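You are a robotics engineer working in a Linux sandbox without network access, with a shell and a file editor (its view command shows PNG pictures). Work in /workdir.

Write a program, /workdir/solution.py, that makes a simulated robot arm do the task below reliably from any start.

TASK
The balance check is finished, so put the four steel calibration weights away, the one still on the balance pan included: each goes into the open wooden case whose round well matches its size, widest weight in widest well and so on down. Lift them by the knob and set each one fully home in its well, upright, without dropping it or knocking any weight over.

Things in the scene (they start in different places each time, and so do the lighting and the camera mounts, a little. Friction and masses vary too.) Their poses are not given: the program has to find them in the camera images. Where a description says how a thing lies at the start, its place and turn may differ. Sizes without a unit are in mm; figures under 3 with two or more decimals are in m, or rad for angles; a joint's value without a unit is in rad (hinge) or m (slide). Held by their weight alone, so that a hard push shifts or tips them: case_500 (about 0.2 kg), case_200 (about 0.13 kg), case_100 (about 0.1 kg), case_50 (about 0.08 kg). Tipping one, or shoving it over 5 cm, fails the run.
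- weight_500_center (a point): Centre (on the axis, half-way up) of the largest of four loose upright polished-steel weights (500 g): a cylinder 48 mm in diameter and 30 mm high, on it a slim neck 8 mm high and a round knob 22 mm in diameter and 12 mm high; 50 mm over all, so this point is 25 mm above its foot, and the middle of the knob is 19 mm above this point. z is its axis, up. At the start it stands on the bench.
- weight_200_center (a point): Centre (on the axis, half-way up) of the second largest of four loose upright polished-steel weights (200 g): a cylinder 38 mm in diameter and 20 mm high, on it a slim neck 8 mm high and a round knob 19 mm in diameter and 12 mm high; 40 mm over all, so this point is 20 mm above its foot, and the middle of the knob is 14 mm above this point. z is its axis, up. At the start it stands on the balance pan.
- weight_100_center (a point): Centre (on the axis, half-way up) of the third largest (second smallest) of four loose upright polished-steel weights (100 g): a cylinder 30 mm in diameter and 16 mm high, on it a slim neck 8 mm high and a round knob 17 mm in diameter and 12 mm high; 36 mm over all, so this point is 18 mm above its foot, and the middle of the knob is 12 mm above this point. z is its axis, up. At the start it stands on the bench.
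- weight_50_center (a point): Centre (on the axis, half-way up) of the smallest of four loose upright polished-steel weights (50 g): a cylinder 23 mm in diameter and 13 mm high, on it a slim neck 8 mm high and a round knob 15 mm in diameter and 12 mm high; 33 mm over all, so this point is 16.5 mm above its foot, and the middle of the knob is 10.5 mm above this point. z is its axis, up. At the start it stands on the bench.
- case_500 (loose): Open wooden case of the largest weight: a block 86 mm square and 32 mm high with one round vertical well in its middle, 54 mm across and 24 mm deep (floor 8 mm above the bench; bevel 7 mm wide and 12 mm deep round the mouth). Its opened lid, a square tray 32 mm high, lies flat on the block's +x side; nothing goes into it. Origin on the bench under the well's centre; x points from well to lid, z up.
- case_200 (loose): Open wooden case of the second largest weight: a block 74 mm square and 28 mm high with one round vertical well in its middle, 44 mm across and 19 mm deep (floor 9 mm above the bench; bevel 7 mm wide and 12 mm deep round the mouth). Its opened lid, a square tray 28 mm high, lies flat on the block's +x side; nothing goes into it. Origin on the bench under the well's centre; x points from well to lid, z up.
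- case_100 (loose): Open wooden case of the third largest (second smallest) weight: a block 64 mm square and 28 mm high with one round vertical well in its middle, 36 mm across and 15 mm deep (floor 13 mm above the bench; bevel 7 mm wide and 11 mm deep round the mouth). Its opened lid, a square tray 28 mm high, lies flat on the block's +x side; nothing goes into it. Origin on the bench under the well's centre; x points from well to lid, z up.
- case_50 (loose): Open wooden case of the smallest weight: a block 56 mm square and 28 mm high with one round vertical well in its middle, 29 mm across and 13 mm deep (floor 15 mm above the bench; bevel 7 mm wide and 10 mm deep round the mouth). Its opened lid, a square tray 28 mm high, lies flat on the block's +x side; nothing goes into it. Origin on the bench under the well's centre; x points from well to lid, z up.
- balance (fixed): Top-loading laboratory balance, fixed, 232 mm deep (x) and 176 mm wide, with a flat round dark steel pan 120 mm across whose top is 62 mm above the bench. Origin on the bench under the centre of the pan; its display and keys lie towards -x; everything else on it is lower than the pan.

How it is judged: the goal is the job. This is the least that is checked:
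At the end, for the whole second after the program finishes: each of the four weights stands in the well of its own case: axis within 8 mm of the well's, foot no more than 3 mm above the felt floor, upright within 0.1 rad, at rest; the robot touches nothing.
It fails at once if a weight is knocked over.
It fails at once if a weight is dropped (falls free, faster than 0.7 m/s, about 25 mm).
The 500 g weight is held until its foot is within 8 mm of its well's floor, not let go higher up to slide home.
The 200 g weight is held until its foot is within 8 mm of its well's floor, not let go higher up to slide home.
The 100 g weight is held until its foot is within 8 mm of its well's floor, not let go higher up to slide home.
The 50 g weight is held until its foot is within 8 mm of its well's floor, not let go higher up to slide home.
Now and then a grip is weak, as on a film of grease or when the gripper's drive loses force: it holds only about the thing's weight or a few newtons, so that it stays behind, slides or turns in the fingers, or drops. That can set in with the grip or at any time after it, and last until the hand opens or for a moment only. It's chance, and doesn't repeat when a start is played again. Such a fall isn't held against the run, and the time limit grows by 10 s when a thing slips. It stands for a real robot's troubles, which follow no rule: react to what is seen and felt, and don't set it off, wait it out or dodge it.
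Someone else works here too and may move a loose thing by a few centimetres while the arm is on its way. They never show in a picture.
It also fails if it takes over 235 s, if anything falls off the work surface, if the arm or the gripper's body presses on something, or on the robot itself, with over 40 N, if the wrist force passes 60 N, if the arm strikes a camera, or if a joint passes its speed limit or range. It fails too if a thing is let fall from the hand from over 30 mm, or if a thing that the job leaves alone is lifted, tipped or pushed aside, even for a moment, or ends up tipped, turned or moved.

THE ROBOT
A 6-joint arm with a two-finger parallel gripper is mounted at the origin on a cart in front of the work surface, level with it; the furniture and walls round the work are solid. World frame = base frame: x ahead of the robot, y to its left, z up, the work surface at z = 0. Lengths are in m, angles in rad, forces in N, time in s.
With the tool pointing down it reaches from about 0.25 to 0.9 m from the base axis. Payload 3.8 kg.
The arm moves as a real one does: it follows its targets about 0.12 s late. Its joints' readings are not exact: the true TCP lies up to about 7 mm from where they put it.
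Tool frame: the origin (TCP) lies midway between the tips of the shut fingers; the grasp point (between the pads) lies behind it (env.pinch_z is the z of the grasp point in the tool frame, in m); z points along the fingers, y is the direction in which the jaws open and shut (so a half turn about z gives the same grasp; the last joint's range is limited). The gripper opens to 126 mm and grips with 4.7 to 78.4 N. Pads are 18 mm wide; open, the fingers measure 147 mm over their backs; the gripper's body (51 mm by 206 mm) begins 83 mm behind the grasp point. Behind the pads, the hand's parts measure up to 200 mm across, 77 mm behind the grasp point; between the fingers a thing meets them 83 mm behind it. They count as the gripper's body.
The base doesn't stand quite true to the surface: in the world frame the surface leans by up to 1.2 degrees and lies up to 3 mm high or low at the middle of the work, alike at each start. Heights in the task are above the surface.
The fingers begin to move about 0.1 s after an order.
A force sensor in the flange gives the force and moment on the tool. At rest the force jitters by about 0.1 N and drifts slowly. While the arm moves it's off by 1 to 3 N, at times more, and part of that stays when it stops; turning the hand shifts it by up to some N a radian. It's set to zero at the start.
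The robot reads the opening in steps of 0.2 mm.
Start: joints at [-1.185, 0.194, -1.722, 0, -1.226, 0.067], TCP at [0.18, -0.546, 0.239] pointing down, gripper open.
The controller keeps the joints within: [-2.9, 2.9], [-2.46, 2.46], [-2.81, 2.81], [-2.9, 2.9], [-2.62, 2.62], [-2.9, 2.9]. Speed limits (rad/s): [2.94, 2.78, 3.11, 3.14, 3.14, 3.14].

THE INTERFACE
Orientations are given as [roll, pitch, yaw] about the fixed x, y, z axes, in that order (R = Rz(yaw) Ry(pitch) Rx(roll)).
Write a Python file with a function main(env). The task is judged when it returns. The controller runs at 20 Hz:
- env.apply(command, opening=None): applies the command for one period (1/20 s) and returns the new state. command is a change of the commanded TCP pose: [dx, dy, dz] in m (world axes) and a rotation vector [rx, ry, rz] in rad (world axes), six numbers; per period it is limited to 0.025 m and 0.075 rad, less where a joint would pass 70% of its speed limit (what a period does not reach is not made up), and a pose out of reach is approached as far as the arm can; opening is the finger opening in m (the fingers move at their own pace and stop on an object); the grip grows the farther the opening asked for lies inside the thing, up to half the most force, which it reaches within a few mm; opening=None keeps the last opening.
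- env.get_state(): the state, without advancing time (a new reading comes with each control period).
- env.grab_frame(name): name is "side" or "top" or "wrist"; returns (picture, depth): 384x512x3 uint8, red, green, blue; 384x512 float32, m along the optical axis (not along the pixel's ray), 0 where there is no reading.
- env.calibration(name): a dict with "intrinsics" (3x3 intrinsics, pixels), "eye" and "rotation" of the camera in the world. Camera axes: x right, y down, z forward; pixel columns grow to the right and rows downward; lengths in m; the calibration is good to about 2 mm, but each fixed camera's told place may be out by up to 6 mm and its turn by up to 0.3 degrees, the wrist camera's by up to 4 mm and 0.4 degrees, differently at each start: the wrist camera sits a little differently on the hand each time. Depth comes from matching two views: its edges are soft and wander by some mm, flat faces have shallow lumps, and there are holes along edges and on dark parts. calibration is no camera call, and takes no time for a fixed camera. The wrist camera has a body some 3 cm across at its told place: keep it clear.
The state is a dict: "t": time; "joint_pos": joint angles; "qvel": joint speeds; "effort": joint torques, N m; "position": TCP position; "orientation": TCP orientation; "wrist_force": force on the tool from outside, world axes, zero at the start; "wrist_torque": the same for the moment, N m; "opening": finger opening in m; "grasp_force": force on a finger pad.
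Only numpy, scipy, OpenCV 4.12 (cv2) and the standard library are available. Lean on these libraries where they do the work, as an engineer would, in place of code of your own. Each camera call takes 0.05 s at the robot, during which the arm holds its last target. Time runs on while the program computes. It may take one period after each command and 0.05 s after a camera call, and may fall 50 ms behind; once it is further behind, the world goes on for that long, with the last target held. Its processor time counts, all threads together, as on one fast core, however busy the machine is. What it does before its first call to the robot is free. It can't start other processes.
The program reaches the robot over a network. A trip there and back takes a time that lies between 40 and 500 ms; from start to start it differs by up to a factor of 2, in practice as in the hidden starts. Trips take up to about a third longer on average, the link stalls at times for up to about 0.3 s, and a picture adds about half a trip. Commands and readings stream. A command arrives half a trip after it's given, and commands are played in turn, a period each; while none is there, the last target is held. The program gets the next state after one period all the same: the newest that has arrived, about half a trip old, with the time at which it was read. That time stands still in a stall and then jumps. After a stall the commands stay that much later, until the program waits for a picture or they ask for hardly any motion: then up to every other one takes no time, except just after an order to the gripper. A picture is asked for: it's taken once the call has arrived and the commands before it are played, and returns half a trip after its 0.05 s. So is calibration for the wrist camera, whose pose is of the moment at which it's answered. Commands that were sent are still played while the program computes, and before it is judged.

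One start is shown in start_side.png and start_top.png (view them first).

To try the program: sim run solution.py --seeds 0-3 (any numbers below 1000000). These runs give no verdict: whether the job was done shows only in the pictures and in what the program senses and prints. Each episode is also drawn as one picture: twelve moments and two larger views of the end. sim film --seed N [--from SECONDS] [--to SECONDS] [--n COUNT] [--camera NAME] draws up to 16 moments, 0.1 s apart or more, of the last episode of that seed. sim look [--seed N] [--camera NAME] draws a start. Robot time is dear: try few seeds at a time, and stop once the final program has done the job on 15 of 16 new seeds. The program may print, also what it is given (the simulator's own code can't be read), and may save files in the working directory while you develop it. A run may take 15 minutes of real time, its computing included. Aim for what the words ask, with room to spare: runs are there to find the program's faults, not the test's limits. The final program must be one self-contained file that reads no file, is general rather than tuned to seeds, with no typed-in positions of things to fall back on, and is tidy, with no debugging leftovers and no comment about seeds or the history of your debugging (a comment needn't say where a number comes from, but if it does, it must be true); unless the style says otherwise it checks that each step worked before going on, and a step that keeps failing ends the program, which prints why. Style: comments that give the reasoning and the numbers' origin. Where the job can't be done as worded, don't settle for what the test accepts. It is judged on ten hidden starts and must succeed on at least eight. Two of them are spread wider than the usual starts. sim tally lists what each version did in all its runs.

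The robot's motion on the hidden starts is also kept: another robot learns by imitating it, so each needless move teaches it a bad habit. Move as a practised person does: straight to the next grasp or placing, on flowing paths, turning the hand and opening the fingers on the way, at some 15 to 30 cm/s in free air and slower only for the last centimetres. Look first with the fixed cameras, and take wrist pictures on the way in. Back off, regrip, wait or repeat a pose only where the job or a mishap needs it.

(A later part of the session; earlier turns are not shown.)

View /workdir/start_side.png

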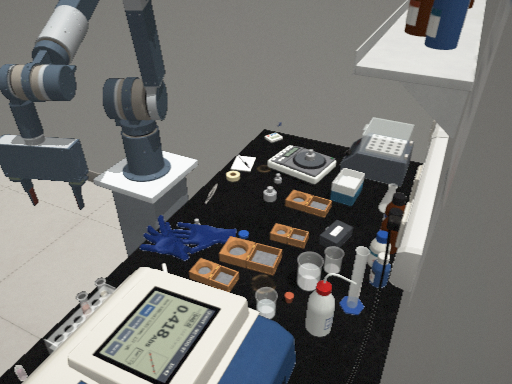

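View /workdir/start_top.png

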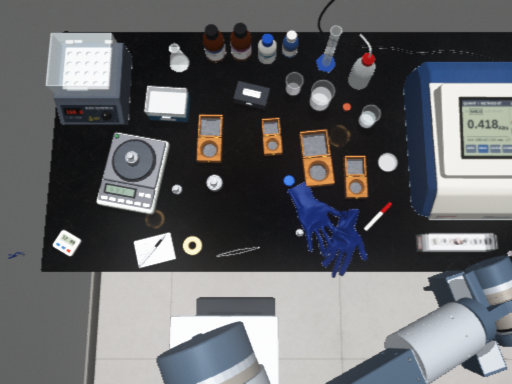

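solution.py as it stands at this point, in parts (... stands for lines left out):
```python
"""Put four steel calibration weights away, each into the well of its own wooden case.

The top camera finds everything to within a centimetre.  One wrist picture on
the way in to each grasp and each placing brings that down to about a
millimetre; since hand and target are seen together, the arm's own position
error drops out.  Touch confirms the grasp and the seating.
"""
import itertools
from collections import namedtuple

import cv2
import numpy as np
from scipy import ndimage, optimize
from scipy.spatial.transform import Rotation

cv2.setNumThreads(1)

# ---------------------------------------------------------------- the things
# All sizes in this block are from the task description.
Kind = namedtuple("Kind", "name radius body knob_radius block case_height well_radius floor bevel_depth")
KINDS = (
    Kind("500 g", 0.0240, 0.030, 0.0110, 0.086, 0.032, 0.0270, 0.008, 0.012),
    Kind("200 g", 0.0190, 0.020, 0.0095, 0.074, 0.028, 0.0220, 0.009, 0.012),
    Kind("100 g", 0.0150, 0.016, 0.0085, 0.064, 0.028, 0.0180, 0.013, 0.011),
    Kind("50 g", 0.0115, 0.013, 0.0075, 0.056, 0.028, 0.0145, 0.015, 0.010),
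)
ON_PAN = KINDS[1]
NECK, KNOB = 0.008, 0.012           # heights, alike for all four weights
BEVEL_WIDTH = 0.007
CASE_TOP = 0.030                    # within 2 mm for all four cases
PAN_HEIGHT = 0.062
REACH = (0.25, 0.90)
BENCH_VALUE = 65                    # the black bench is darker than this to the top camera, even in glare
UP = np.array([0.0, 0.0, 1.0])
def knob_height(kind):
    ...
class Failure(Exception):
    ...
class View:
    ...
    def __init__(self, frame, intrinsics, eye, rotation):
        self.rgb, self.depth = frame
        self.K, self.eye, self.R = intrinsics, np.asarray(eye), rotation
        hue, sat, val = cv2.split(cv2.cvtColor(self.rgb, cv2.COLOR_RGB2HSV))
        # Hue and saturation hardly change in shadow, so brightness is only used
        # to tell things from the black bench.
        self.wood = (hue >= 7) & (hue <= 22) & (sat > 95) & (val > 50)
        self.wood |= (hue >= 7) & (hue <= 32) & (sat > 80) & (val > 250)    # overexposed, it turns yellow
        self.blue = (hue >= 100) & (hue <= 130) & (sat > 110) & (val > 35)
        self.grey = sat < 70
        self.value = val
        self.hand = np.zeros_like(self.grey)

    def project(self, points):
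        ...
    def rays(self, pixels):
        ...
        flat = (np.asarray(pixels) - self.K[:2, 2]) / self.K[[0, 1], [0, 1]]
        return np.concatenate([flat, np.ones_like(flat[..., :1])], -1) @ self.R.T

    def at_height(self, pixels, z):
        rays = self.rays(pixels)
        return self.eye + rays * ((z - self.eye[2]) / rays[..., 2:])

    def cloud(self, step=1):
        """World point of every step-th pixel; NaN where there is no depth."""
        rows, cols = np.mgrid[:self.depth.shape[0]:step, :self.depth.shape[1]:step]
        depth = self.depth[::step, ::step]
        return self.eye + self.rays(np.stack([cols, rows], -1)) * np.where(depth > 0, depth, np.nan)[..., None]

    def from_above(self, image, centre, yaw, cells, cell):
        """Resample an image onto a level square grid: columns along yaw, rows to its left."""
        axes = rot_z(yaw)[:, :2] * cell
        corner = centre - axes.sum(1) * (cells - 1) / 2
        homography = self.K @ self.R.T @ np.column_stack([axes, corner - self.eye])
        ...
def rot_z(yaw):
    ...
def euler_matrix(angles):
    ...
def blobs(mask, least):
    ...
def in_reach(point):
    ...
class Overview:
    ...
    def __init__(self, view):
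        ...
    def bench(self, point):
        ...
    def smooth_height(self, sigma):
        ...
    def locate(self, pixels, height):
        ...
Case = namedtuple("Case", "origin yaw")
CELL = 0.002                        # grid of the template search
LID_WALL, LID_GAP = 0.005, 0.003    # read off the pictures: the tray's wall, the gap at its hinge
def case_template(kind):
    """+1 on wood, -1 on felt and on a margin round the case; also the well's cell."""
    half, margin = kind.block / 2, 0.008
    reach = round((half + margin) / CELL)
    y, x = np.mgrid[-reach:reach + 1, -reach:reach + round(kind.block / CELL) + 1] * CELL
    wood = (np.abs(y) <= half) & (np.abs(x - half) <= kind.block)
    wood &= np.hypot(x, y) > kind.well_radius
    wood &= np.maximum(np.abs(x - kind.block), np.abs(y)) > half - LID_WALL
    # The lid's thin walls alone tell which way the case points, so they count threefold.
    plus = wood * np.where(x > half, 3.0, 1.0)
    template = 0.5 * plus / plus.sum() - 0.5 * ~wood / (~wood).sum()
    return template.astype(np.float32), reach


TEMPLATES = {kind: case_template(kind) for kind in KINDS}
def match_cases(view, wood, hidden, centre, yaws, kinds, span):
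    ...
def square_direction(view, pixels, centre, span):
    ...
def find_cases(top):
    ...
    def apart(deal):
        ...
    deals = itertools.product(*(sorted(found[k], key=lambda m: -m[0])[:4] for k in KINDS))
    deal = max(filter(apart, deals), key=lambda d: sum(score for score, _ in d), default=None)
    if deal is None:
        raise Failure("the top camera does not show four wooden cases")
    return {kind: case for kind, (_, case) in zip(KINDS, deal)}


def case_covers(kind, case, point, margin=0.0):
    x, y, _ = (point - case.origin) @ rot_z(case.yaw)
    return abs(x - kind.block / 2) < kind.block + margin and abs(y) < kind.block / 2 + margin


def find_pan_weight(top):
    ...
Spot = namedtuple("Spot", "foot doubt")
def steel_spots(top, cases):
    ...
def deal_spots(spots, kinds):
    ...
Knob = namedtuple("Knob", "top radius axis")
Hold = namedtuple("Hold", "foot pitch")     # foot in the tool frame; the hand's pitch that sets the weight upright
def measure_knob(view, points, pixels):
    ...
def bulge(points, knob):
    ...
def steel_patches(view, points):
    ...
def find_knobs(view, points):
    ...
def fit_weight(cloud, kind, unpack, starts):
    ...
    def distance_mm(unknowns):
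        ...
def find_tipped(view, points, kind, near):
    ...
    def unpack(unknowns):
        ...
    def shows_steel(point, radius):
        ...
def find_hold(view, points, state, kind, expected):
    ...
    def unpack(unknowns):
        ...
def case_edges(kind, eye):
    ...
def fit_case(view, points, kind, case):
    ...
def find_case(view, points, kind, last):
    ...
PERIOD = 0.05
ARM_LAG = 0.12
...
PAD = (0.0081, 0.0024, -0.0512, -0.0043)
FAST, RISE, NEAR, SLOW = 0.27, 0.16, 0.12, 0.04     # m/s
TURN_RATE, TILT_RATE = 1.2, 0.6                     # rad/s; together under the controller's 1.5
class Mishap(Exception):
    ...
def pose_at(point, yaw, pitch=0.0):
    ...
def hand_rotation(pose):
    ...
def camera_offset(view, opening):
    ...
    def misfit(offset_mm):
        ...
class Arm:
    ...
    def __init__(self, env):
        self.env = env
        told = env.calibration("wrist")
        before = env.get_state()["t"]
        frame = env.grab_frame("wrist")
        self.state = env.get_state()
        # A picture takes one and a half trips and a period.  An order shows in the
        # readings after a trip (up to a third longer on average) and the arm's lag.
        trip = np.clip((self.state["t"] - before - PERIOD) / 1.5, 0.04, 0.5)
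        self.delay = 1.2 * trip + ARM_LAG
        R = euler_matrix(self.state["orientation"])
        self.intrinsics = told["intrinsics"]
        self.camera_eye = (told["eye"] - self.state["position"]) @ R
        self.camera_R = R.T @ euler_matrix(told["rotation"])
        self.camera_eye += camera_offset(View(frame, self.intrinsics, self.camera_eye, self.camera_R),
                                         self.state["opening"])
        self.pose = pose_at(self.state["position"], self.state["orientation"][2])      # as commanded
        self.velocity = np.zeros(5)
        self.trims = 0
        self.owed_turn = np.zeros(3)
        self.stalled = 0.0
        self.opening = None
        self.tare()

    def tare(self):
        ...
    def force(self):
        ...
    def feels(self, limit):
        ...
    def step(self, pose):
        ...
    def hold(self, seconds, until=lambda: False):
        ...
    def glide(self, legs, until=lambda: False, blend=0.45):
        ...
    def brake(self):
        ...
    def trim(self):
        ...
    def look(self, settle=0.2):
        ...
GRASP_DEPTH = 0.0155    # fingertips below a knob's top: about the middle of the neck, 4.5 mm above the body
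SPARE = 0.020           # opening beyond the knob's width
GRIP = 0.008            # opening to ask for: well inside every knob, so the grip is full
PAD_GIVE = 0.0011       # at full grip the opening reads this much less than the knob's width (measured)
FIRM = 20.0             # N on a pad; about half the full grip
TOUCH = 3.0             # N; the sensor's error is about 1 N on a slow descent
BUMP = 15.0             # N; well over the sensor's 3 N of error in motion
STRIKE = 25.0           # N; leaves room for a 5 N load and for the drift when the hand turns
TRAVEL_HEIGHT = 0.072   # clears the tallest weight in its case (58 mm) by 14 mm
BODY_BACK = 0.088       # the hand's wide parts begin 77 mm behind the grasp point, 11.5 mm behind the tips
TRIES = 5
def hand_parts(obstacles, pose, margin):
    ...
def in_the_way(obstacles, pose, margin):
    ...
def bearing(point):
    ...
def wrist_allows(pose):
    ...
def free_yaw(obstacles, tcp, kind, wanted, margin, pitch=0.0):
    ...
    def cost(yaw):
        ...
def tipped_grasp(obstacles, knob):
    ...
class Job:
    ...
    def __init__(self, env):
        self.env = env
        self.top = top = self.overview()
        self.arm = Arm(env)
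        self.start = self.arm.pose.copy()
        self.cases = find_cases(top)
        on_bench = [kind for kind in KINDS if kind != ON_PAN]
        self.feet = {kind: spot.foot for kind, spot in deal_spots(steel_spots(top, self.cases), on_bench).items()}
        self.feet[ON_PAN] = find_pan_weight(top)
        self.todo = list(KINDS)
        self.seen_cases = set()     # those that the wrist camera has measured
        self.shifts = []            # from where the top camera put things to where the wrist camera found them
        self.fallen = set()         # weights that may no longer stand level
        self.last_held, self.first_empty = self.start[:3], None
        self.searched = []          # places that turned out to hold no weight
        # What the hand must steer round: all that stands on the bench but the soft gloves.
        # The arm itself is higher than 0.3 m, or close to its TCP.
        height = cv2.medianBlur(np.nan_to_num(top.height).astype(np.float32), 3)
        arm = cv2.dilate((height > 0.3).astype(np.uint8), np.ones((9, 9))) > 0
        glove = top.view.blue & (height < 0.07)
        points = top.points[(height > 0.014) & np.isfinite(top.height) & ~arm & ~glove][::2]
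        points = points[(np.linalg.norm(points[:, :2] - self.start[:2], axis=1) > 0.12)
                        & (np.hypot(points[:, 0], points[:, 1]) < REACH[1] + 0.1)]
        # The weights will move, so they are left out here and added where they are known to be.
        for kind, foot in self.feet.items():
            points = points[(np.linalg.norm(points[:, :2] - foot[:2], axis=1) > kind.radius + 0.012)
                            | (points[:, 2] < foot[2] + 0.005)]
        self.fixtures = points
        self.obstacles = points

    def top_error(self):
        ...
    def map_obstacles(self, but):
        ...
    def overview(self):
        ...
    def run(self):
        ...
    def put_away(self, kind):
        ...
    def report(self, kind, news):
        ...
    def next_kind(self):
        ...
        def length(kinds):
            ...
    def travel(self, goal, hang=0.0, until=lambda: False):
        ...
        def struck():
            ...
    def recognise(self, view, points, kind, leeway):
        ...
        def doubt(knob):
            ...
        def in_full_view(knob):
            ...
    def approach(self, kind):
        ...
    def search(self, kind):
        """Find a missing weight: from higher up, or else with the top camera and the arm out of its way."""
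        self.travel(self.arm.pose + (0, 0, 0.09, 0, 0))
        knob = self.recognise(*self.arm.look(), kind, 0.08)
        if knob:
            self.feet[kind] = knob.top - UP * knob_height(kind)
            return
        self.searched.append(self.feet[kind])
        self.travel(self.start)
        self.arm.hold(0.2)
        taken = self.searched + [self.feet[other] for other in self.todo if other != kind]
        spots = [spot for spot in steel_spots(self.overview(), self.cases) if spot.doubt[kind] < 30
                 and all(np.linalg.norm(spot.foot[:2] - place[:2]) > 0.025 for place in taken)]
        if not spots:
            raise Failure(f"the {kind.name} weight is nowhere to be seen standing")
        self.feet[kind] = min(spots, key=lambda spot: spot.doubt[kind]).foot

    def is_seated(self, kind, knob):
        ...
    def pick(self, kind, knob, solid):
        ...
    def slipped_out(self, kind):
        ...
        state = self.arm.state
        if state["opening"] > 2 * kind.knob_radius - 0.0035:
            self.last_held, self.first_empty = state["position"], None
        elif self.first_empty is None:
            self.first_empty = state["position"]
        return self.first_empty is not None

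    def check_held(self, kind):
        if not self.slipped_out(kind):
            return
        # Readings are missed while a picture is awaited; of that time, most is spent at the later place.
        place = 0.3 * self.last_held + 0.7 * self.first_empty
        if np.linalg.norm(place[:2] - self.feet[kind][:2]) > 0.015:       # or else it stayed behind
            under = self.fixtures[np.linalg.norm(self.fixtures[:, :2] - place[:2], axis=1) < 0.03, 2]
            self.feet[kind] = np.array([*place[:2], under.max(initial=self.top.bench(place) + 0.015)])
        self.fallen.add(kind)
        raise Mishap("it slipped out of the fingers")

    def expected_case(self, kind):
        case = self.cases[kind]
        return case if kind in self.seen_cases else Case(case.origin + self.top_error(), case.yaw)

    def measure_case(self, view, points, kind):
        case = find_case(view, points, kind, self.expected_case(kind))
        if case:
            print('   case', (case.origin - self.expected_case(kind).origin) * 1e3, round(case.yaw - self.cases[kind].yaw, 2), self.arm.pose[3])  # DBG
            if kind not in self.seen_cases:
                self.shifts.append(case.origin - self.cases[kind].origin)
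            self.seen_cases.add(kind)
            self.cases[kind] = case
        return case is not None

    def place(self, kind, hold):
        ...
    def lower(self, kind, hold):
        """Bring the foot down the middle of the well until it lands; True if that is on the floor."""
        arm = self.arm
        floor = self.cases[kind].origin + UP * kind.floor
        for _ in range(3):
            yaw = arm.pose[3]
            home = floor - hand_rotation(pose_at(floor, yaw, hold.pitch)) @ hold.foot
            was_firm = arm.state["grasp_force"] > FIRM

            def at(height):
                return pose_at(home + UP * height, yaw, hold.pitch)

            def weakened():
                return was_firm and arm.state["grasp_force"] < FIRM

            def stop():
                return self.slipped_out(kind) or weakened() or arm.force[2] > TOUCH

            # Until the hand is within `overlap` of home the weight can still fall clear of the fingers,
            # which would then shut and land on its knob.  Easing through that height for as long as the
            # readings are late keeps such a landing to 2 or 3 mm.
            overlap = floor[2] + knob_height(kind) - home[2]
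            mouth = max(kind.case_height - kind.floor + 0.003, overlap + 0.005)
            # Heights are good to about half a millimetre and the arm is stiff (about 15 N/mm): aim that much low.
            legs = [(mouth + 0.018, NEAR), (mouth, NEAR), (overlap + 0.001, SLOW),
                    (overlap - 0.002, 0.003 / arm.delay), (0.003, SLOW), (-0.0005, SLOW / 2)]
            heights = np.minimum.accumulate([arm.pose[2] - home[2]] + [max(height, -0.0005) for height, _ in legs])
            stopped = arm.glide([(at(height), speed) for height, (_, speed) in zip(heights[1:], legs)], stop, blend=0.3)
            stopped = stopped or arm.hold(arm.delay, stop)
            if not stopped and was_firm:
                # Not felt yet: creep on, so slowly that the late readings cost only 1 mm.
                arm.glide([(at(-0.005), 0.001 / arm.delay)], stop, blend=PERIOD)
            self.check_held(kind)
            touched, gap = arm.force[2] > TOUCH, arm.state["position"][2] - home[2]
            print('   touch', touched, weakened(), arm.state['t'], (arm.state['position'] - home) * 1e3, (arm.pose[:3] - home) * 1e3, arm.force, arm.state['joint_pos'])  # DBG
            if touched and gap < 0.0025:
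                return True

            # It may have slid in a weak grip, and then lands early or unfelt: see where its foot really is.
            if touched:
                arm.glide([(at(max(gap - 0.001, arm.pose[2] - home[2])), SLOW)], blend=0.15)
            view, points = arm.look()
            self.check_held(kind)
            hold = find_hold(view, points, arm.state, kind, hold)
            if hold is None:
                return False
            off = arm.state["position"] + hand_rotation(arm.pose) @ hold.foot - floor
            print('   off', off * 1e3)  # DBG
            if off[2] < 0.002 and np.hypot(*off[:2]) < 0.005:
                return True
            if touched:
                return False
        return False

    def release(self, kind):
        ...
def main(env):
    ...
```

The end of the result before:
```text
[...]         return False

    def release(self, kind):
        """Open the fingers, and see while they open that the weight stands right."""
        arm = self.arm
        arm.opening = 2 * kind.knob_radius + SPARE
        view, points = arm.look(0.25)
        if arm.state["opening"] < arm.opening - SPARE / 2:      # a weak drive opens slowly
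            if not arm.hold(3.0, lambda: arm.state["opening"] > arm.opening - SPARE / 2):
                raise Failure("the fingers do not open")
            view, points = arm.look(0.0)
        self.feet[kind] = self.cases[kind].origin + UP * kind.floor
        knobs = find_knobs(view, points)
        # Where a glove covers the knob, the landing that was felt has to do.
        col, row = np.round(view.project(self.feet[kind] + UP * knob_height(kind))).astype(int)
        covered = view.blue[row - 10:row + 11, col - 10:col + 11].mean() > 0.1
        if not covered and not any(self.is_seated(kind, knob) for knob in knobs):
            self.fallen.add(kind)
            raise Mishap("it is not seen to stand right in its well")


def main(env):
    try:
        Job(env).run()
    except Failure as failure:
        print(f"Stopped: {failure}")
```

```bash
cd /workdir; python3 - <<'E'
s=open('solution.py').read()
def rep(a,b):
    global s
    assert s.count(a)==1,(a,s.count(a));s=s.replace(a,b)
i=s.index('The top camera finds');j=s.index('"""\nimport itertools')
s=s[:i]+'''The top camera finds everything to within a centimetre or two.  The wrist camera,
calibrated against the finger pads, then takes one picture on the way in to each
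grasp and each placing.  That gives about a millimetre relative to the hand, so
the arm's own position error drops out.  The finger opening confirms which weight
is held, the wrist force that it has landed, and a picture that it stands right.
A weight that slips is looked for where it fell, and taken again by its knob.
'''+s[j:]
rep("from scipy import ndimage, optimize","from scipy import optimize")
rep('''    def cloud(self, step=1):
        """World point of every step-th pixel; NaN where there is no depth."""
        rows, cols = np.mgrid[:self.depth.shape[0]:step, :self.depth.shape[1]:step]
        depth = self.depth[::step, ::step]
        return self.eye + self.rays(np.stack([cols, rows], -1)) * np.where(depth > 0, depth, np.nan)[..., None]
''','''    def cloud(self):
        """World point of every pixel; NaN where there is no depth."""
        rows, cols = np.indices(self.depth.shape)
        depth = np.where(self.depth > 0, self.depth, np.nan)
        return self.eye + self.rays(np.stack([cols, rows], -1)) * depth[..., None]
''')
rep("def case_covers(kind, case, point, margin=0.0):","def case_covers(kind, case, point):")
rep("< kind.block + margin and abs(y) < kind.block / 2 + margin","< kind.block and abs(y) < kind.block / 2")
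rep('"""+1 on wood, -1 on felt and on a margin round the case; also the well\'s cell."""','"""Positive on wood, negative on felt and on a margin round the case; also the well\'s cell."""')
rep("(about 15 N/mm): aim that much low.","(5 to 20 N/mm): aim that much low.")
rep("# All sizes in this block are from the task description.\n","# Sizes from the task description; `body` is the height of a weight's cylinder.\n")
rep("nowhere to be seen standing","nowhere to be seen")
rep("        self.last_held, self.first_empty = self.start[:3], None\n","        self.last_held, self.first_empty = self.start[:3], None     # TCP just before and after a slip\n")
rep("        self.trims = 0\n        self.owed_turn = np.zeros(3)\n        self.stalled = 0.0\n","        self.trims = 0\n        self.owed_turn = np.zeros(3)        # orientation still to be made up\n        self.stalled = 0.0                  # time for which the readings have stood still since the last picture\n")
rep("        self.hand = np.zeros_like(self.grey)\n","        self.hand = np.zeros_like(self.grey)        # filled in for wrist pictures\n")
rep("cv2.setNumThreads(1)","cv2.setNumThreads(1)                # the time of all threads counts against the robot's clock")
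rep("    def expected_case(self, kind):\n","    def expected_case(self, kind):\n        \"\"\"The case as last measured, or else as the top camera saw it, less that camera's error.\"\"\"\n")
rep("    def measure_case(self, view, points, kind):\n","    def measure_case(self, view, points, kind):\n        \"\"\"Update the case from a wrist picture; False if it is not seen.\"\"\"\n")
rep("    def check_held(self, kind):\n","    def check_held(self, kind):\n        \"\"\"If the weight is gone, note where to look for it and raise a Mishap.\"\"\"\n")
open('solution.py','w').write(s)
E
cp solution.py dbg_solution.py; cat solution.py rec.txt inj4.txt > devinj.py; sim run devinj.py --seeds 21 | grep -v "fit\|foot\| case \[\|hold"
grep -v "# DBG" dbg_solution.py > solution.py; sed -n 315,700p solution.py; awk 'length>120' solution.py
```

```text
seed 21: ran (85.58 s, 1.01 s of it while the program computed)
  peaks (forces smoothed over 0.04 s; joint_speed as a share of its limit): {'wrist_N': 23.99, 'joint_speed': 0.7}
  printed:
       knob 50 g [ 1.11 -1.9   0.21] 7.3 [0. 0. 1.] track [0. 0. 0.]
       grasp 6.7167 0.013847 39.202214777469635 [0.88 0.54 0.34] [ 0.33 -0.53 -0.5 ] [0. 0.] [ 0.07  0.25 -2.17  0.   -0.72  0.07]
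    INJECT let go on the bevel
       seated [(array([ 1.4 ,  2.29, -9.73]), 8.6, array([0.22, 0.21, 0.95]))]
    12.2 s, 50 g weight: it is not seen to stand right in its well
       tipped 1433 0.9721254355400697 [602.67   6.93  39.36] [-0.06 -0.93  0.36]
       tipped 1194 0.7224080267558528 [554.65 -81.42  61.56] [ 0.59 -0.43  0.68]
       knob 50 g [ -1.84 -24.84 -10.85] 7.5 [-0.06 -0.93  0.36] track [0.16 0.24 0.45]
       grasp 17.8 0.013392999999999999 39.146824926137924 [ 0.11  0.73 -0.18] [-0.21  0.25  0.47] [ 1.51 -0.6 ] [-0.25  0.58 -1.72  0.68 -1.07 -2.14]
       touch True False 23.525 [-0.45  0.38 -0.07] [ 0.   0.  -0.5] [-0.86  2.02 13.82] [ 0.09  0.93 -1.17  0.05 -1.66  0.08]
       seated [(array([ 17.76,   9.55, -19.98]), 6.5, array([-0.1 , -0.1 ,  0.99])), (array([ 4.49,  1.24, -0.91]), 6.8, array([0.59, 0.14, 0.8 ]))]
    24.4 s, 50 g weight: it is not seen to stand right in its well
       knob 50 g [0.88 1.53 1.64] 6.9 [0.02 0.06 1.  ] track [0.02 0.34 0.36]
    26.9 s, 50 g weight: in its well
       knob 200 g [ 3.14 -0.5   0.05] 9.0 [0. 0. 1.] track [ 0.33 -0.14  0.2 ]
       grasp 31.0167 0.017932999999999998 39.20225903391838 [0.32 0.82 0.09] [-0.17  0.24 -0.43] [0. 0.] [ 0.49  0.58 -1.52  0.   -1.05  0.5 ]
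    INJECT let go on the bevel
       seated [(array([ 0.42,  2.51, -0.14]), 9.2, array([-0.  ,  0.01,  1.  ]))]
    37.7 s, 200 g weight: in its well
       knob 500 g [-0.37 -3.53  0.35] 10.2 [0. 0. 1.] track [ 0.26 -0.81  0.43]
       grasp 41.575 0.020884 39.20224204659462 [ 0.47  0.39 -0.07] [-0.09 -0.4  -1.42] [0. 0.] [-0.06  0.37 -1.95 -0.   -0.82 -0.05]
    INJECT let go on the bevel
       seated [(array([-2.4 , -6.09,  0.43]), 10.7, array([-0.  ,  0.01,  1.  ]))]
    46.8 s, 500 g weight: it is not seen to stand right in its well
       knob 500 g [-1.72 -5.18  0.7 ] 10.2 [-0.02  0.01  1.  ] track [-0.2  -0.06  0.32]
    48.3 s, 500 g weight: in its well
       knob 100 g [-0.08 -3.73  0.71] 8.2 [0. 0. 1.] track [-0.15  0.08 -0.67]
       grasp 51.9583 0.015889999999999998 39.20093089342117 [0.64 0.33 0.01] [ 0.29 -1.41  1.69] [0. 0.] [-0.11  0.28 -2.12 -0.   -0.75 -0.1 ]
    INJECT let go on the bevel
       seated [(array([ 0.83, -1.58, -5.5 ]), 13.2, array([ 0.28, -0.04,  0.96]))]
    57.9 s, 100 g weight: it is not seen to stand right in its well
       tipped 2020 0.924901185770751 [ 538.16 -367.18   42.21] [-0.79  0.54  0.3 ]
       knob 100 g [-24.28  12.4  -11.38] 8.5 [-0.79  0.54  0.3 ] track [ 0.04 -0.15  0.58]
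       grasp 64.0667 0.007944999999999999 0.9735836740583181 [-1.25 -5.86 12.38] [-0.52 -0.53  2.79] [-0.6  -0.63] [-0.56  0.32 -2.21 -0.69 -0.01  0.72]
    64.5 s, 100 g weight: the fingers did not close firmly on its knob
       tipped 1972 0.9397163120567376 [ 534.39 -368.65   41.92] [-0.88  0.37  0.31]
       tipped 1471 0.5864406779661017 [ 450.79 -458.18   10.37] [ 0.38 -0.88  0.27]
       tipped 1300 0.8961538461538462 [ 530.92 -369.19   38.64] [-0.85  0.43  0.31]
    68.9 s, 100 g weight: it was not where it was expected
       tipped 3471 0.947565543071161 [ 537.36 -365.74   41.7 ] [-0.86  0.43  0.3 ]
       tipped 1784 0.5568627450980392 [ 451.68 -455.08   10.79] [ 0.26 -0.93  0.27]
       tipped 2992 0.7573529411764706 [ 496.71 -270.23   52.1 ] [-0.01  0.12  0.99]
       tipped 1758 0.6507936507936508 [ 513.21 -289.99   34.92] [ 0.63 -0.77 -0.11]
       knob 100 g [6.44 3.45 3.05] 8.5 [-0.86  0.43  0.3 ] track [0. 0. 0.]
       grasp 74.575 0.015663 39.80115754872486 [-1.22 -1.34 -1.67] [-0.74 -0.14  1.72] [-0.46 -0.64] [-0.65  0.35 -2.25 -1.1   0.14  0.91]
       touch True False 78.6833 [ 7.05 44.86 -2.59] [ 0.04 -0.01 24.15] [-2.97 -1.28 12.04] [-0.76  0.68 -1.52 -2.9   1.17  2.35]
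       seated []
    79.6 s, 100 g weight: it is not seen to stand right in its well
       tipped 2753 0.9601593625498008 [ 568.98 -324.2    31.66] [-1.    0.08  0.02]
       tipped 1071 0.9440298507462687 [ 569.75 -323.84   33.43] [-0.99  0.14  0.05]
    84.0 s, 100 g weight: it was not where it was expected
    Stopped: 5 tries with the 100 g weight failed; the last: it was not where it was expected
    data/r_228214259.pkl
seed 21 drawn, picture: /workdir/pics/film_62_21.png
1 run


def bulge(points, knob):
    """How far the middle of a knob's face stands above its rim, from a quadratic fit.

    Real knobs show up to about 2 mm, the round side of a toppled weight 3 mm or more.
    """
    local = (points.reshape(-1, 3) - knob.top) @ np.linalg.svd(knob.axis[None])[2].T
    h, x, y = local[(np.hypot(local[:, 1], local[:, 2]) < 0.65 * knob.radius) & (np.abs(local[:, 0]) < 0.004)].T
    xx, xy, yy, *_ = np.linalg.lstsq(np.column_stack([x * x, 2 * x * y, y * y, x, y, np.ones_like(x)]), h, rcond=None)[0]
    return np.abs(np.linalg.eigvalsh([[xx, xy], [xy, yy]])).max() * knob.radius ** 2


def steel_patches(view, points):
    """Pixels of each grey thing that is no wider than a knob or a toppled weight and stands clear of all round it."""
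    # Unknown pixels are set far too high, so that they never pass for ground, and
    # gloves 1 cm too low, since a knob may barely show above one.
    z = np.where(np.isfinite(points[..., 2]) & ~view.hand, points[..., 2], 1)
    z = cv2.medianBlur((z - 0.01 * (view.blue & (z < 1))).astype(np.float32), 5)
    # Opening with this window (some 33 mm at the usual range) leaves the ground.
    proud = z - cv2.morphologyEx(z, cv2.MORPH_OPEN, np.ones((55, 55), np.uint8)) > 0.009
    return blobs(proud & view.grey & (z < 1), 100)


def find_knobs(view, points):
    """Every knob in the picture that faces roughly up."""
    measured = (measure_knob(view, points, pixels) for pixels in steel_patches(view, points))
    return [knob for knob, length in measured if knob and 0.004 < knob.radius < 0.0135 and length < 1.9]


def fit_weight(cloud, kind, unpack, starts):
    """Fit a weight's shape to points; unpack turns the unknowns into (knob's top, axis).

    Returns the best unknowns from all the starts, and the share of points within 1.5 mm of the shape.
    """
    cloud = cloud[::max(len(cloud) // 250, 1)]
    radius = np.array([kind.knob_radius, kind.knob_radius / 2, kind.radius])
    length = np.array([KNOB, NECK, kind.body])
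    middle = np.cumsum(length) - length / 2

    def distance_mm(unknowns):
        top, axis = unpack(unknowns)
        down = (top - cloud) @ axis
        out = np.linalg.norm(cloud - top + down[:, None] * axis, axis=1)[:, None] - radius
        along = np.abs(down[:, None] - middle) - length / 2
        outside = np.hypot(np.maximum(out, 0), np.maximum(along, 0))
        return 1000 * (outside + np.minimum(np.maximum(out, along), 0)).min(1)

    best = min((optimize.least_squares(distance_mm, start, loss="cauchy", f_scale=0.7, x_scale="jac",
                                       ftol=1e-3, max_nfev=25) for start in starts), key=lambda fit: fit.cost)
    return best.x, np.mean(np.abs(best.fun) < 1.5)


def find_tipped(view, points, kind, near):
    """The knob of a weight that leans far over or lies on its side within 12 cm of near; or None."""
    def unpack(unknowns):
        lean, heading = unknowns[3:]
        axis = np.array([np.sin(lean) * np.cos(heading), np.sin(lean) * np.sin(heading), np.cos(lean)])
        return unknowns[:3] + axis * knob_height(kind) / 2, axis

    def shows_steel(point, radius):
        col, row = np.clip(np.round(view.project(point)).astype(int), 0, np.array(view.depth.shape[::-1]) - 1)
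        return not view.hand[row, col] and np.linalg.norm(points[row, col] - point) < radius + 0.006

    found = []
    for pixels in steel_patches(view, points):
        cloud = points[pixels[:, 1], pixels[:, 0]]
        cloud = cloud[np.isfinite(cloud[:, 2])]
        middle = cloud.mean(0)
        if np.linalg.norm(middle[:2] - near[:2]) > 0.12 or np.ptp(cloud, axis=0).max() > 0.07:
            continue
        # Knob and body may be separate patches, and the lower parts in neither.
        around = points[view.grey & ~view.hand & (np.linalg.norm(points - middle, axis=2) < knob_height(kind) * 0.8)]
        around = around[around[:, 2] > max(cloud[:, 2].max() - 1.4 * kind.radius, cloud[:, 2].min() - 0.004)]
        profile = 2 * (kind.radius * kind.body + kind.knob_radius * KNOB)
        if len(around) < 0.5 * profile * (view.K[0, 0] / np.linalg.norm(middle - view.eye)) ** 2:
            continue
        centre = around.mean(0) - UP * 0.6 * kind.radius
        unknowns, share = fit_weight(around, kind, unpack, [(*centre, 1.2, h) for h in np.arange(6) * np.pi / 3])
        top, axis = unpack(unknowns)
        if (share > 0.8 and -0.4 < axis[2] < np.cos(0.15) and shows_steel(top - axis * KNOB / 2, kind.knob_radius)
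                and shows_steel(top - axis * (KNOB + NECK + kind.body / 2), kind.radius)):
            found.append((share, Knob(top, kind.knob_radius, axis)))
    return max(found, key=lambda item: item[0], default=(0, None))[1]


def find_hold(view, points, state, kind, expected):
    """How the weight sits in the fingers, from the strip of it that shows between the pads; or None."""
    local = (points - state["position"]) @ euler_matrix(state["orientation"])
    x, y, z = np.moveaxis(local, -1, 0)
    strip = local[view.grey & (np.abs(y) < 0.6 * kind.knob_radius) & (np.abs(x) < 0.05) & (z > -0.035) & (z < 0.022)]
    if len(strip) < 100:
        return None

    def unpack(unknowns):
        # The pads centre the knob, and let it turn only about y.
        x, z, pitch = unknowns
        axis = np.array([-np.sin(pitch), 0, -np.cos(pitch)])
        return np.array([x, 0, z]) + axis * KNOB / 2, axis

    upper = np.percentile(strip[:, 2], 10) + KNOB / 2
    unknowns, share = fit_weight(strip, kind, unpack, [(0, upper, expected.pitch + turn) for turn in (-0.25, 0.25)])
    top, axis = unpack(unknowns)
    if share < 0.6:
        return None
    # The depth smears the knob's far edge, which draws the fit about 0.9 mm away from the camera.
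    foot = top - axis * knob_height(kind) + (0.0009, 0, 0)
    return Hold(foot, unknowns[2] if abs(unknowns[2]) > 0.07 else 0.0)      # less is not worth a turn of the hand


def case_edges(kind, eye):
    """Points on the borders of a case's wood, as seen from eye, and their directions away from the wood.

    All in the case's frame.  Where a wall faces the camera, the border is at its foot.
    """
    half = kind.block / 2
    across = np.linspace(-0.85 * half, 0.85 * half, 24)
    points = [(-half, y) for y in across] + [(3 * half + LID_GAP, y) for y in across[::2]]
    normals = [(-1, 0)] * len(across) + [(1, 0)] * len(across[::2])
    for side in (-1, 1):
        for x in (*across, *(across[::2] + kind.block)):
            points.append((x, side * half))
            normals.append((0, side))
    outer = len(points)
    for angle in np.linspace(0, 2 * np.pi, 48, endpoint=False):
        inward = -np.array([np.cos(angle), np.sin(angle)])
        points.append(-inward * kind.well_radius)
        normals.append(inward)
    points, normals = np.array(points), np.array(normals, float)
    facing = np.sum((eye[:2] - points) * normals, 1) > 0
    z = np.where(facing, 0.0, kind.case_height)
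    z[outer:] = np.where(facing[outer:], kind.floor, kind.case_height - kind.bevel_depth)
    return np.column_stack([points, z]), np.column_stack([normals, 0 * z])


def fit_case(view, points, kind, case):
    """Pull a roughly placed case onto the picture: height from the depth, the rest from colour edges.

    Returns None unless most of the edges in sight lie within 1 mm of the fit, and fix it both ways.
    """
    local = (points[view.wood & ~view.hand] - case.origin) @ rot_z(case.yaw)
    face = local[(np.abs(local[:, :2]).max(1) < kind.block / 2 - 0.002)
                 & (np.hypot(local[:, 0], local[:, 1]) > kind.well_radius + BEVEL_WIDTH + 0.002)]
    if len(face) < 200:
        return None
    origin, yaw = case.origin + UP * (np.median(face[:, 2]) - kind.case_height), case.yaw

    rgb = view.rgb.astype(np.float32)
    warmth = np.maximum(rgb[..., 0] - rgb[..., 2], 0)       # high on wood only
    # Anything that stands above the case hides its edges: hand, held weight, a glove.
    covered = cv2.dilate((points[..., 2] > origin[2] + kind.case_height + 0.004).astype(np.float32), np.ones((7, 7)))
    for search in (0.006, 0.003, 0.002):
        R = rot_z(yaw)
        edge, normal = case_edges(kind, (view.eye - origin) @ R)
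        steps = np.linspace(-search, search, 25)
        probes = view.project(origin + (edge[:, None] + normal[:, None] * steps[:, None]) @ R.T).astype(np.float32)
        profile = cv2.remap(warmth, probes, None, cv2.INTER_LINEAR, borderMode=cv2.BORDER_REPLICATE)
        hidden = cv2.remap(covered, probes, None, cv2.INTER_NEAREST, borderValue=1).any(1)
        fall = np.maximum(profile[:, :-1] - profile[:, 1:], 0)
        sharp = np.where(fall > 0.5 * fall.max(1, keepdims=True), fall, 0)
        offset = sharp @ (steps[:-1] + steps[1:]) / 2 / (sharp.sum(1) + 1e-6)
        seen = ~hidden & (profile[:, -1] < 0.6 * profile[:, 0] - 8)
        if seen.sum() < 20:
            return None
        effect = np.column_stack([normal[:, :2], np.cross(edge, normal)[:, 2]])[seen]
        fit = optimize.least_squares(lambda move: (effect @ move - offset[seen]) * 1000, np.zeros(3),
                                     jac=lambda _: effect * 1000, loss="cauchy", f_scale=search * 250)
        origin, yaw = origin + R @ (*fit.x[:2], 0), yaw + fit.x[2]
    agree = np.abs(fit.fun) < 1
    along, sideways = np.sum(effect[agree, :2] ** 2, 0)
    return Case(origin, yaw) if agree.sum() > 0.55 * np.sum(~hidden) and along > 8 and sideways > 20 else None


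def find_case(view, points, kind, last):
    """The case where it was last seen or, if it has been moved, within 8 cm of there; or None."""
    above = points[..., 2] - last.origin[2]
    wood = view.wood & ~(above < 0.012)         # bright wood also casts a glow on the bench
    hidden = view.blue | view.hand | (above > kind.case_height + 0.02)
    centre = last.origin + rot_z(last.yaw) @ (kind.block / 2, 0, CASE_TOP)
    for shift, turn in ((0.02, 8), (0.08, 40)):
        yaws = last.yaw + np.radians(np.arange(-turn, turn + 1, 4))
        _, rough = match_cases(view, wood, hidden, centre, yaws, [kind], 2 * (kind.block + shift + 0.01))[kind]
        case = fit_case(view, points, kind, rough)
        if case:
            return case
    return None


# ------------------------------------------------------------------- the arm
PERIOD = 0.05
ARM_LAG = 0.12
# The red pads in the tool frame (half width, thickness, upper and lower end),
# fitted to wrist pictures of the open hand.
PAD = (0.0081, 0.0024, -0.0512, -0.0043)
FAST, RISE, NEAR, SLOW = 0.27, 0.16, 0.12, 0.04     # m/s
TURN_RATE, TILT_RATE = 1.2, 0.6                     # rad/s; together under the controller's 1.5


class Mishap(Exception):
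    """Something went wrong that another try may mend."""


def pose_at(point, yaw, pitch=0.0):
    return np.array([*point, yaw, pitch])


def hand_rotation(pose):
    return euler_matrix([np.pi, pose[4], pose[3]])


def camera_offset(view, opening):
    """How far the wrist camera sits from its told place, from where it sees the two pads.

    view has its pose in the tool frame.  The outline of each pad is compared
    with that of a box by how far it extends in 24 directions.  The told place is
    good to 4 mm, and is kept if the pads are not seen or the answer is far beyond that.
    """
    red, green, blue = cv2.split(cv2.blur(view.rgb.astype(np.float32), (3, 3)))
    is_red = red - 1.15 * np.maximum(green, blue) > 2
    angles = np.linspace(0, 2 * np.pi, 24, endpoint=False)
    directions = np.stack([np.cos(angles), np.sin(angles)])
    pads = []
    for side in (-1, 1):
        corners = np.array(list(itertools.product(
            (-PAD[0], PAD[0]), (side * opening / 2, side * (opening / 2 + PAD[1])), PAD[2:])))
        window = np.zeros(is_red.shape, np.uint8)
        cv2.fillConvexPoly(window, cv2.convexHull(view.project(corners).astype(np.int32)), 1)
        patch = max(blobs(is_red & (cv2.dilate(window, np.ones((41, 41))) > 0), 500), key=len, default=None)
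        if patch is None:
            return np.zeros(3)
        pads.append((corners, (patch @ directions).max(0) + 0.3))

    def misfit(offset_mm):
        return np.concatenate([(view.project(corners - offset_mm / 1000) @ directions).max(0) - extent
                               for corners, extent in pads])

    offset = optimize.least_squares(misfit, np.zeros(3), loss="soft_l1", f_scale=0.5).x / 1000
    return offset if np.linalg.norm(offset) < 0.007 else np.zeros(3)


class Arm:
    """The arm.  A pose is (x, y, z, yaw, pitch) of the TCP; at pitch 0 the hand points straight down."""

    def __init__(self, env):
        self.env = env
        told = env.calibration("wrist")
        before = env.get_state()["t"]
        frame = env.grab_frame("wrist")
        self.state = env.get_state()
        # A picture takes one and a half trips and a period.  An order shows in the
        # readings after a trip (up to a third longer on average) and the arm's lag.
        trip = np.clip((self.state["t"] - before - PERIOD) / 1.5, 0.04, 0.5)
        self.delay = 1.2 * trip + ARM_LAG
        R = euler_matrix(self.state["orientation"])
        self.intrinsics = told["intrinsics"]
        self.camera_eye = (told["eye"] - self.state["position"]) @ R
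        self.camera_R = R.T @ euler_matrix(told["rotation"])
        self.camera_eye += camera_offset(View(frame, self.intrinsics, self.camera_eye, self.camera_R),
                                         self.state["opening"])
        self.pose = pose_at(self.state["position"], self.state["orientation"][2])      # as commanded
        self.velocity = np.zeros(5)
        self.trims = 0
        self.owed_turn = np.zeros(3)        # orientation still to be made up
        self.stalled = 0.0                  # time for which the readings have stood still since the last picture
        self.opening = None
        self.tare()

    def tare(self):
        self.rest_force = np.array(self.state["wrist_force"])

    @property
    def force(self):
        return self.state["wrist_force"] - self.rest_force

    def feels(self, limit):
        return np.linalg.norm(self.force) > limit

    def step(self, pose):
        move = pose - self.pose
        turn = Rotation.from_matrix(hand_rotation(pose) @ hand_rotation(self.pose).T).as_rotvec()
        repaid = np.clip(self.owed_turn, -0.008, 0.008)
        self.owed_turn -= repaid
        before = self.state["t"]
        self.state = self.env.apply([*move[:3], *(turn + repaid)], self.opening)
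        self.stalled += PERIOD * (self.state["t"] == before)
        self.pose, self.velocity = np.array(pose), move

    def hold(self, seconds, until=lambda: False):
        for _ in range(round(seconds / PERIOD)):
            self.step(self.pose)
            if until():
                return True
        return False

    def glide(self, legs, until=lambda: False, blend=0.45):
        """Pass through (pose, speed) legs in one flowing motion; True if `until` cut it short.

        The polyline is averaged over `blend` seconds, which rounds its corners
        and eases the start and the stop.
        """
        poses = np.array([self.pose] + [pose for pose, _ in legs])
        spans = [max(np.linalg.norm(move[:3]) / speed, abs(move[3]) / TURN_RATE, abs(move[4]) / TILT_RATE, 1e-6)
                 for move, (_, speed) in zip(np.diff(poses, axis=0), legs)]
        times = np.append(0, np.cumsum(spans))
        window = np.hanning(round(blend / PERIOD) + 2)[1:-1]
        ticks = np.arange(2 - len(window), np.ceil(times[-1] / PERIOD) + len(window)) * PERIOD
        path = np.column_stack([np.convolve(np.interp(ticks, times, axis), window / window.sum(), "valid")
                                for axis in poses.T])
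        for pose in path:
            self.step(pose)
            if until():
                self.brake()
                return True
        return False

    def brake(self):
        while np.linalg.norm(self.velocity[:3]) > 0.002:
            self.step(self.pose + 0.55 * self.velocity)

    def trim(self):
        """Call at rest in free air: averages out the offset between commanded and read position."""
        offset = self.state["position"] - self.pose[:3]
        twist = Rotation.from_matrix(hand_rotation(self.pose) @ euler_matrix(self.state["orientation"]).T)
        if twist.magnitude() > 0.02:        # a joint's speed limit has cut a move short
            self.trims, self.owed_turn = 0, twist.as_rotvec()
        self.trims += 1
        self.pose[:3] += offset / self.trims

    def look(self, settle=0.2):
        """Wrist view and its points.  The lagging arm must have come to rest, or the pose is not the picture's."""
        # After a stall the link catches up by skipping idle commands, so send more of them.
        self.hold(settle + min(self.stalled, 0.3))
        self.stalled = 0.0
        frame = self.env.grab_frame("wrist")
        self.state = self.env.get_state()
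        self.tare()
        tcp, R = self.state["position"], euler_matrix(self.state["orientation"])
        view = View(frame, self.intrinsics, tcp + R @ self.camera_eye, R @ self.camera_R)
        points = view.cloud()
        x, y, z = np.moveaxis((points - tcp) @ R, -1, 0)
        fingers = (z < 0.003) & (np.abs(x) < 0.03) & (np.abs(np.abs(y) - self.state["opening"] / 2 - 0.009) < 0.011)
        view.hand = cv2.dilate((fingers | (z < -0.035)).astype(np.uint8), np.ones((7, 7))) > 0
        return view, points


# ------------------------------------------------------------------- the job
GRASP_DEPTH = 0.0155    # fingertips below a knob's top: about the middle of the neck, 4.5 mm above the body
SPARE = 0.020           # opening beyond the knob's width
GRIP = 0.008            # opening to ask for: well inside every knob, so the grip is full
PAD_GIVE = 0.0011       # at full grip the opening reads this much less than the knob's width (measured)
FIRM = 20.0             # N on a pad; about half the full grip
TOUCH = 3.0             # N; the sensor's error is about 1 N on a slow descent
BUMP = 15.0             # N; well over the sensor's 3 N of error in motion
STRIKE = 25.0           # N; leaves room for a 5 N load and for the drift when the hand turns
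TRAVEL_HEIGHT = 0.072   # clears the tallest weight in its case (58 mm) by 14 mm
BODY_BACK = 0.088       # the hand's wide parts begin 77 mm behind the grasp point, 11.5 mm behind the tips
TRIES = 5


def hand_parts(obstacles, pose, margin):
    """Each obstacle's z in the tool frame, and the z at which the hand's body or camera ends above it."""
    x, y, z = ((obstacles - pose[:3]) @ hand_rotation(pose)).T
    body = (np.abs(x) < 0.026 + margin) & (np.abs(y) < 0.103 + margin)
    # The camera is told to be 83 mm ahead of the TCP and 179 mm above it, and is 3 cm across.
    camera = (x > 0) & (x < 0.10 + margin) & (np.abs(y) < 0.03 + margin)
    return z, margin - np.where(body, BODY_BACK, np.where(camera, 0.16, np.inf))


def in_the_way(obstacles, pose, margin):
    z, hand = hand_parts(obstacles, pose, margin)
    return z < hand


def bearing(point):
    return np.arctan2(point[1], point[0])


def wrist_allows(pose):
    """The last joint (range 2.9 rad) stands at the TCP's bearing less the yaw; a tilt can add to that."""
    return abs(bearing(pose) - pose[3]) < min(2.4, 2.85 - 1.3 * abs(pose[4]))


def free_yaw(obstacles, tcp, kind, wanted, margin, pitch=0.0):
    """The yaw nearest to `wanted` at which the open fingers and the hand have room at tcp."""
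    distance = np.linalg.norm(obstacles[:, :2] - tcp[:2], axis=1)
    around = obstacles[(distance > kind.radius + margin) & (distance < 0.15 + 0.1 * abs(pitch))
    xx, xy, yy, *_ = np.linalg.lstsq(np.column_stack([x * x, 2 * x * y, y * y, x, y, np.ones_like(x)]), h, rcond=None)[0]
```

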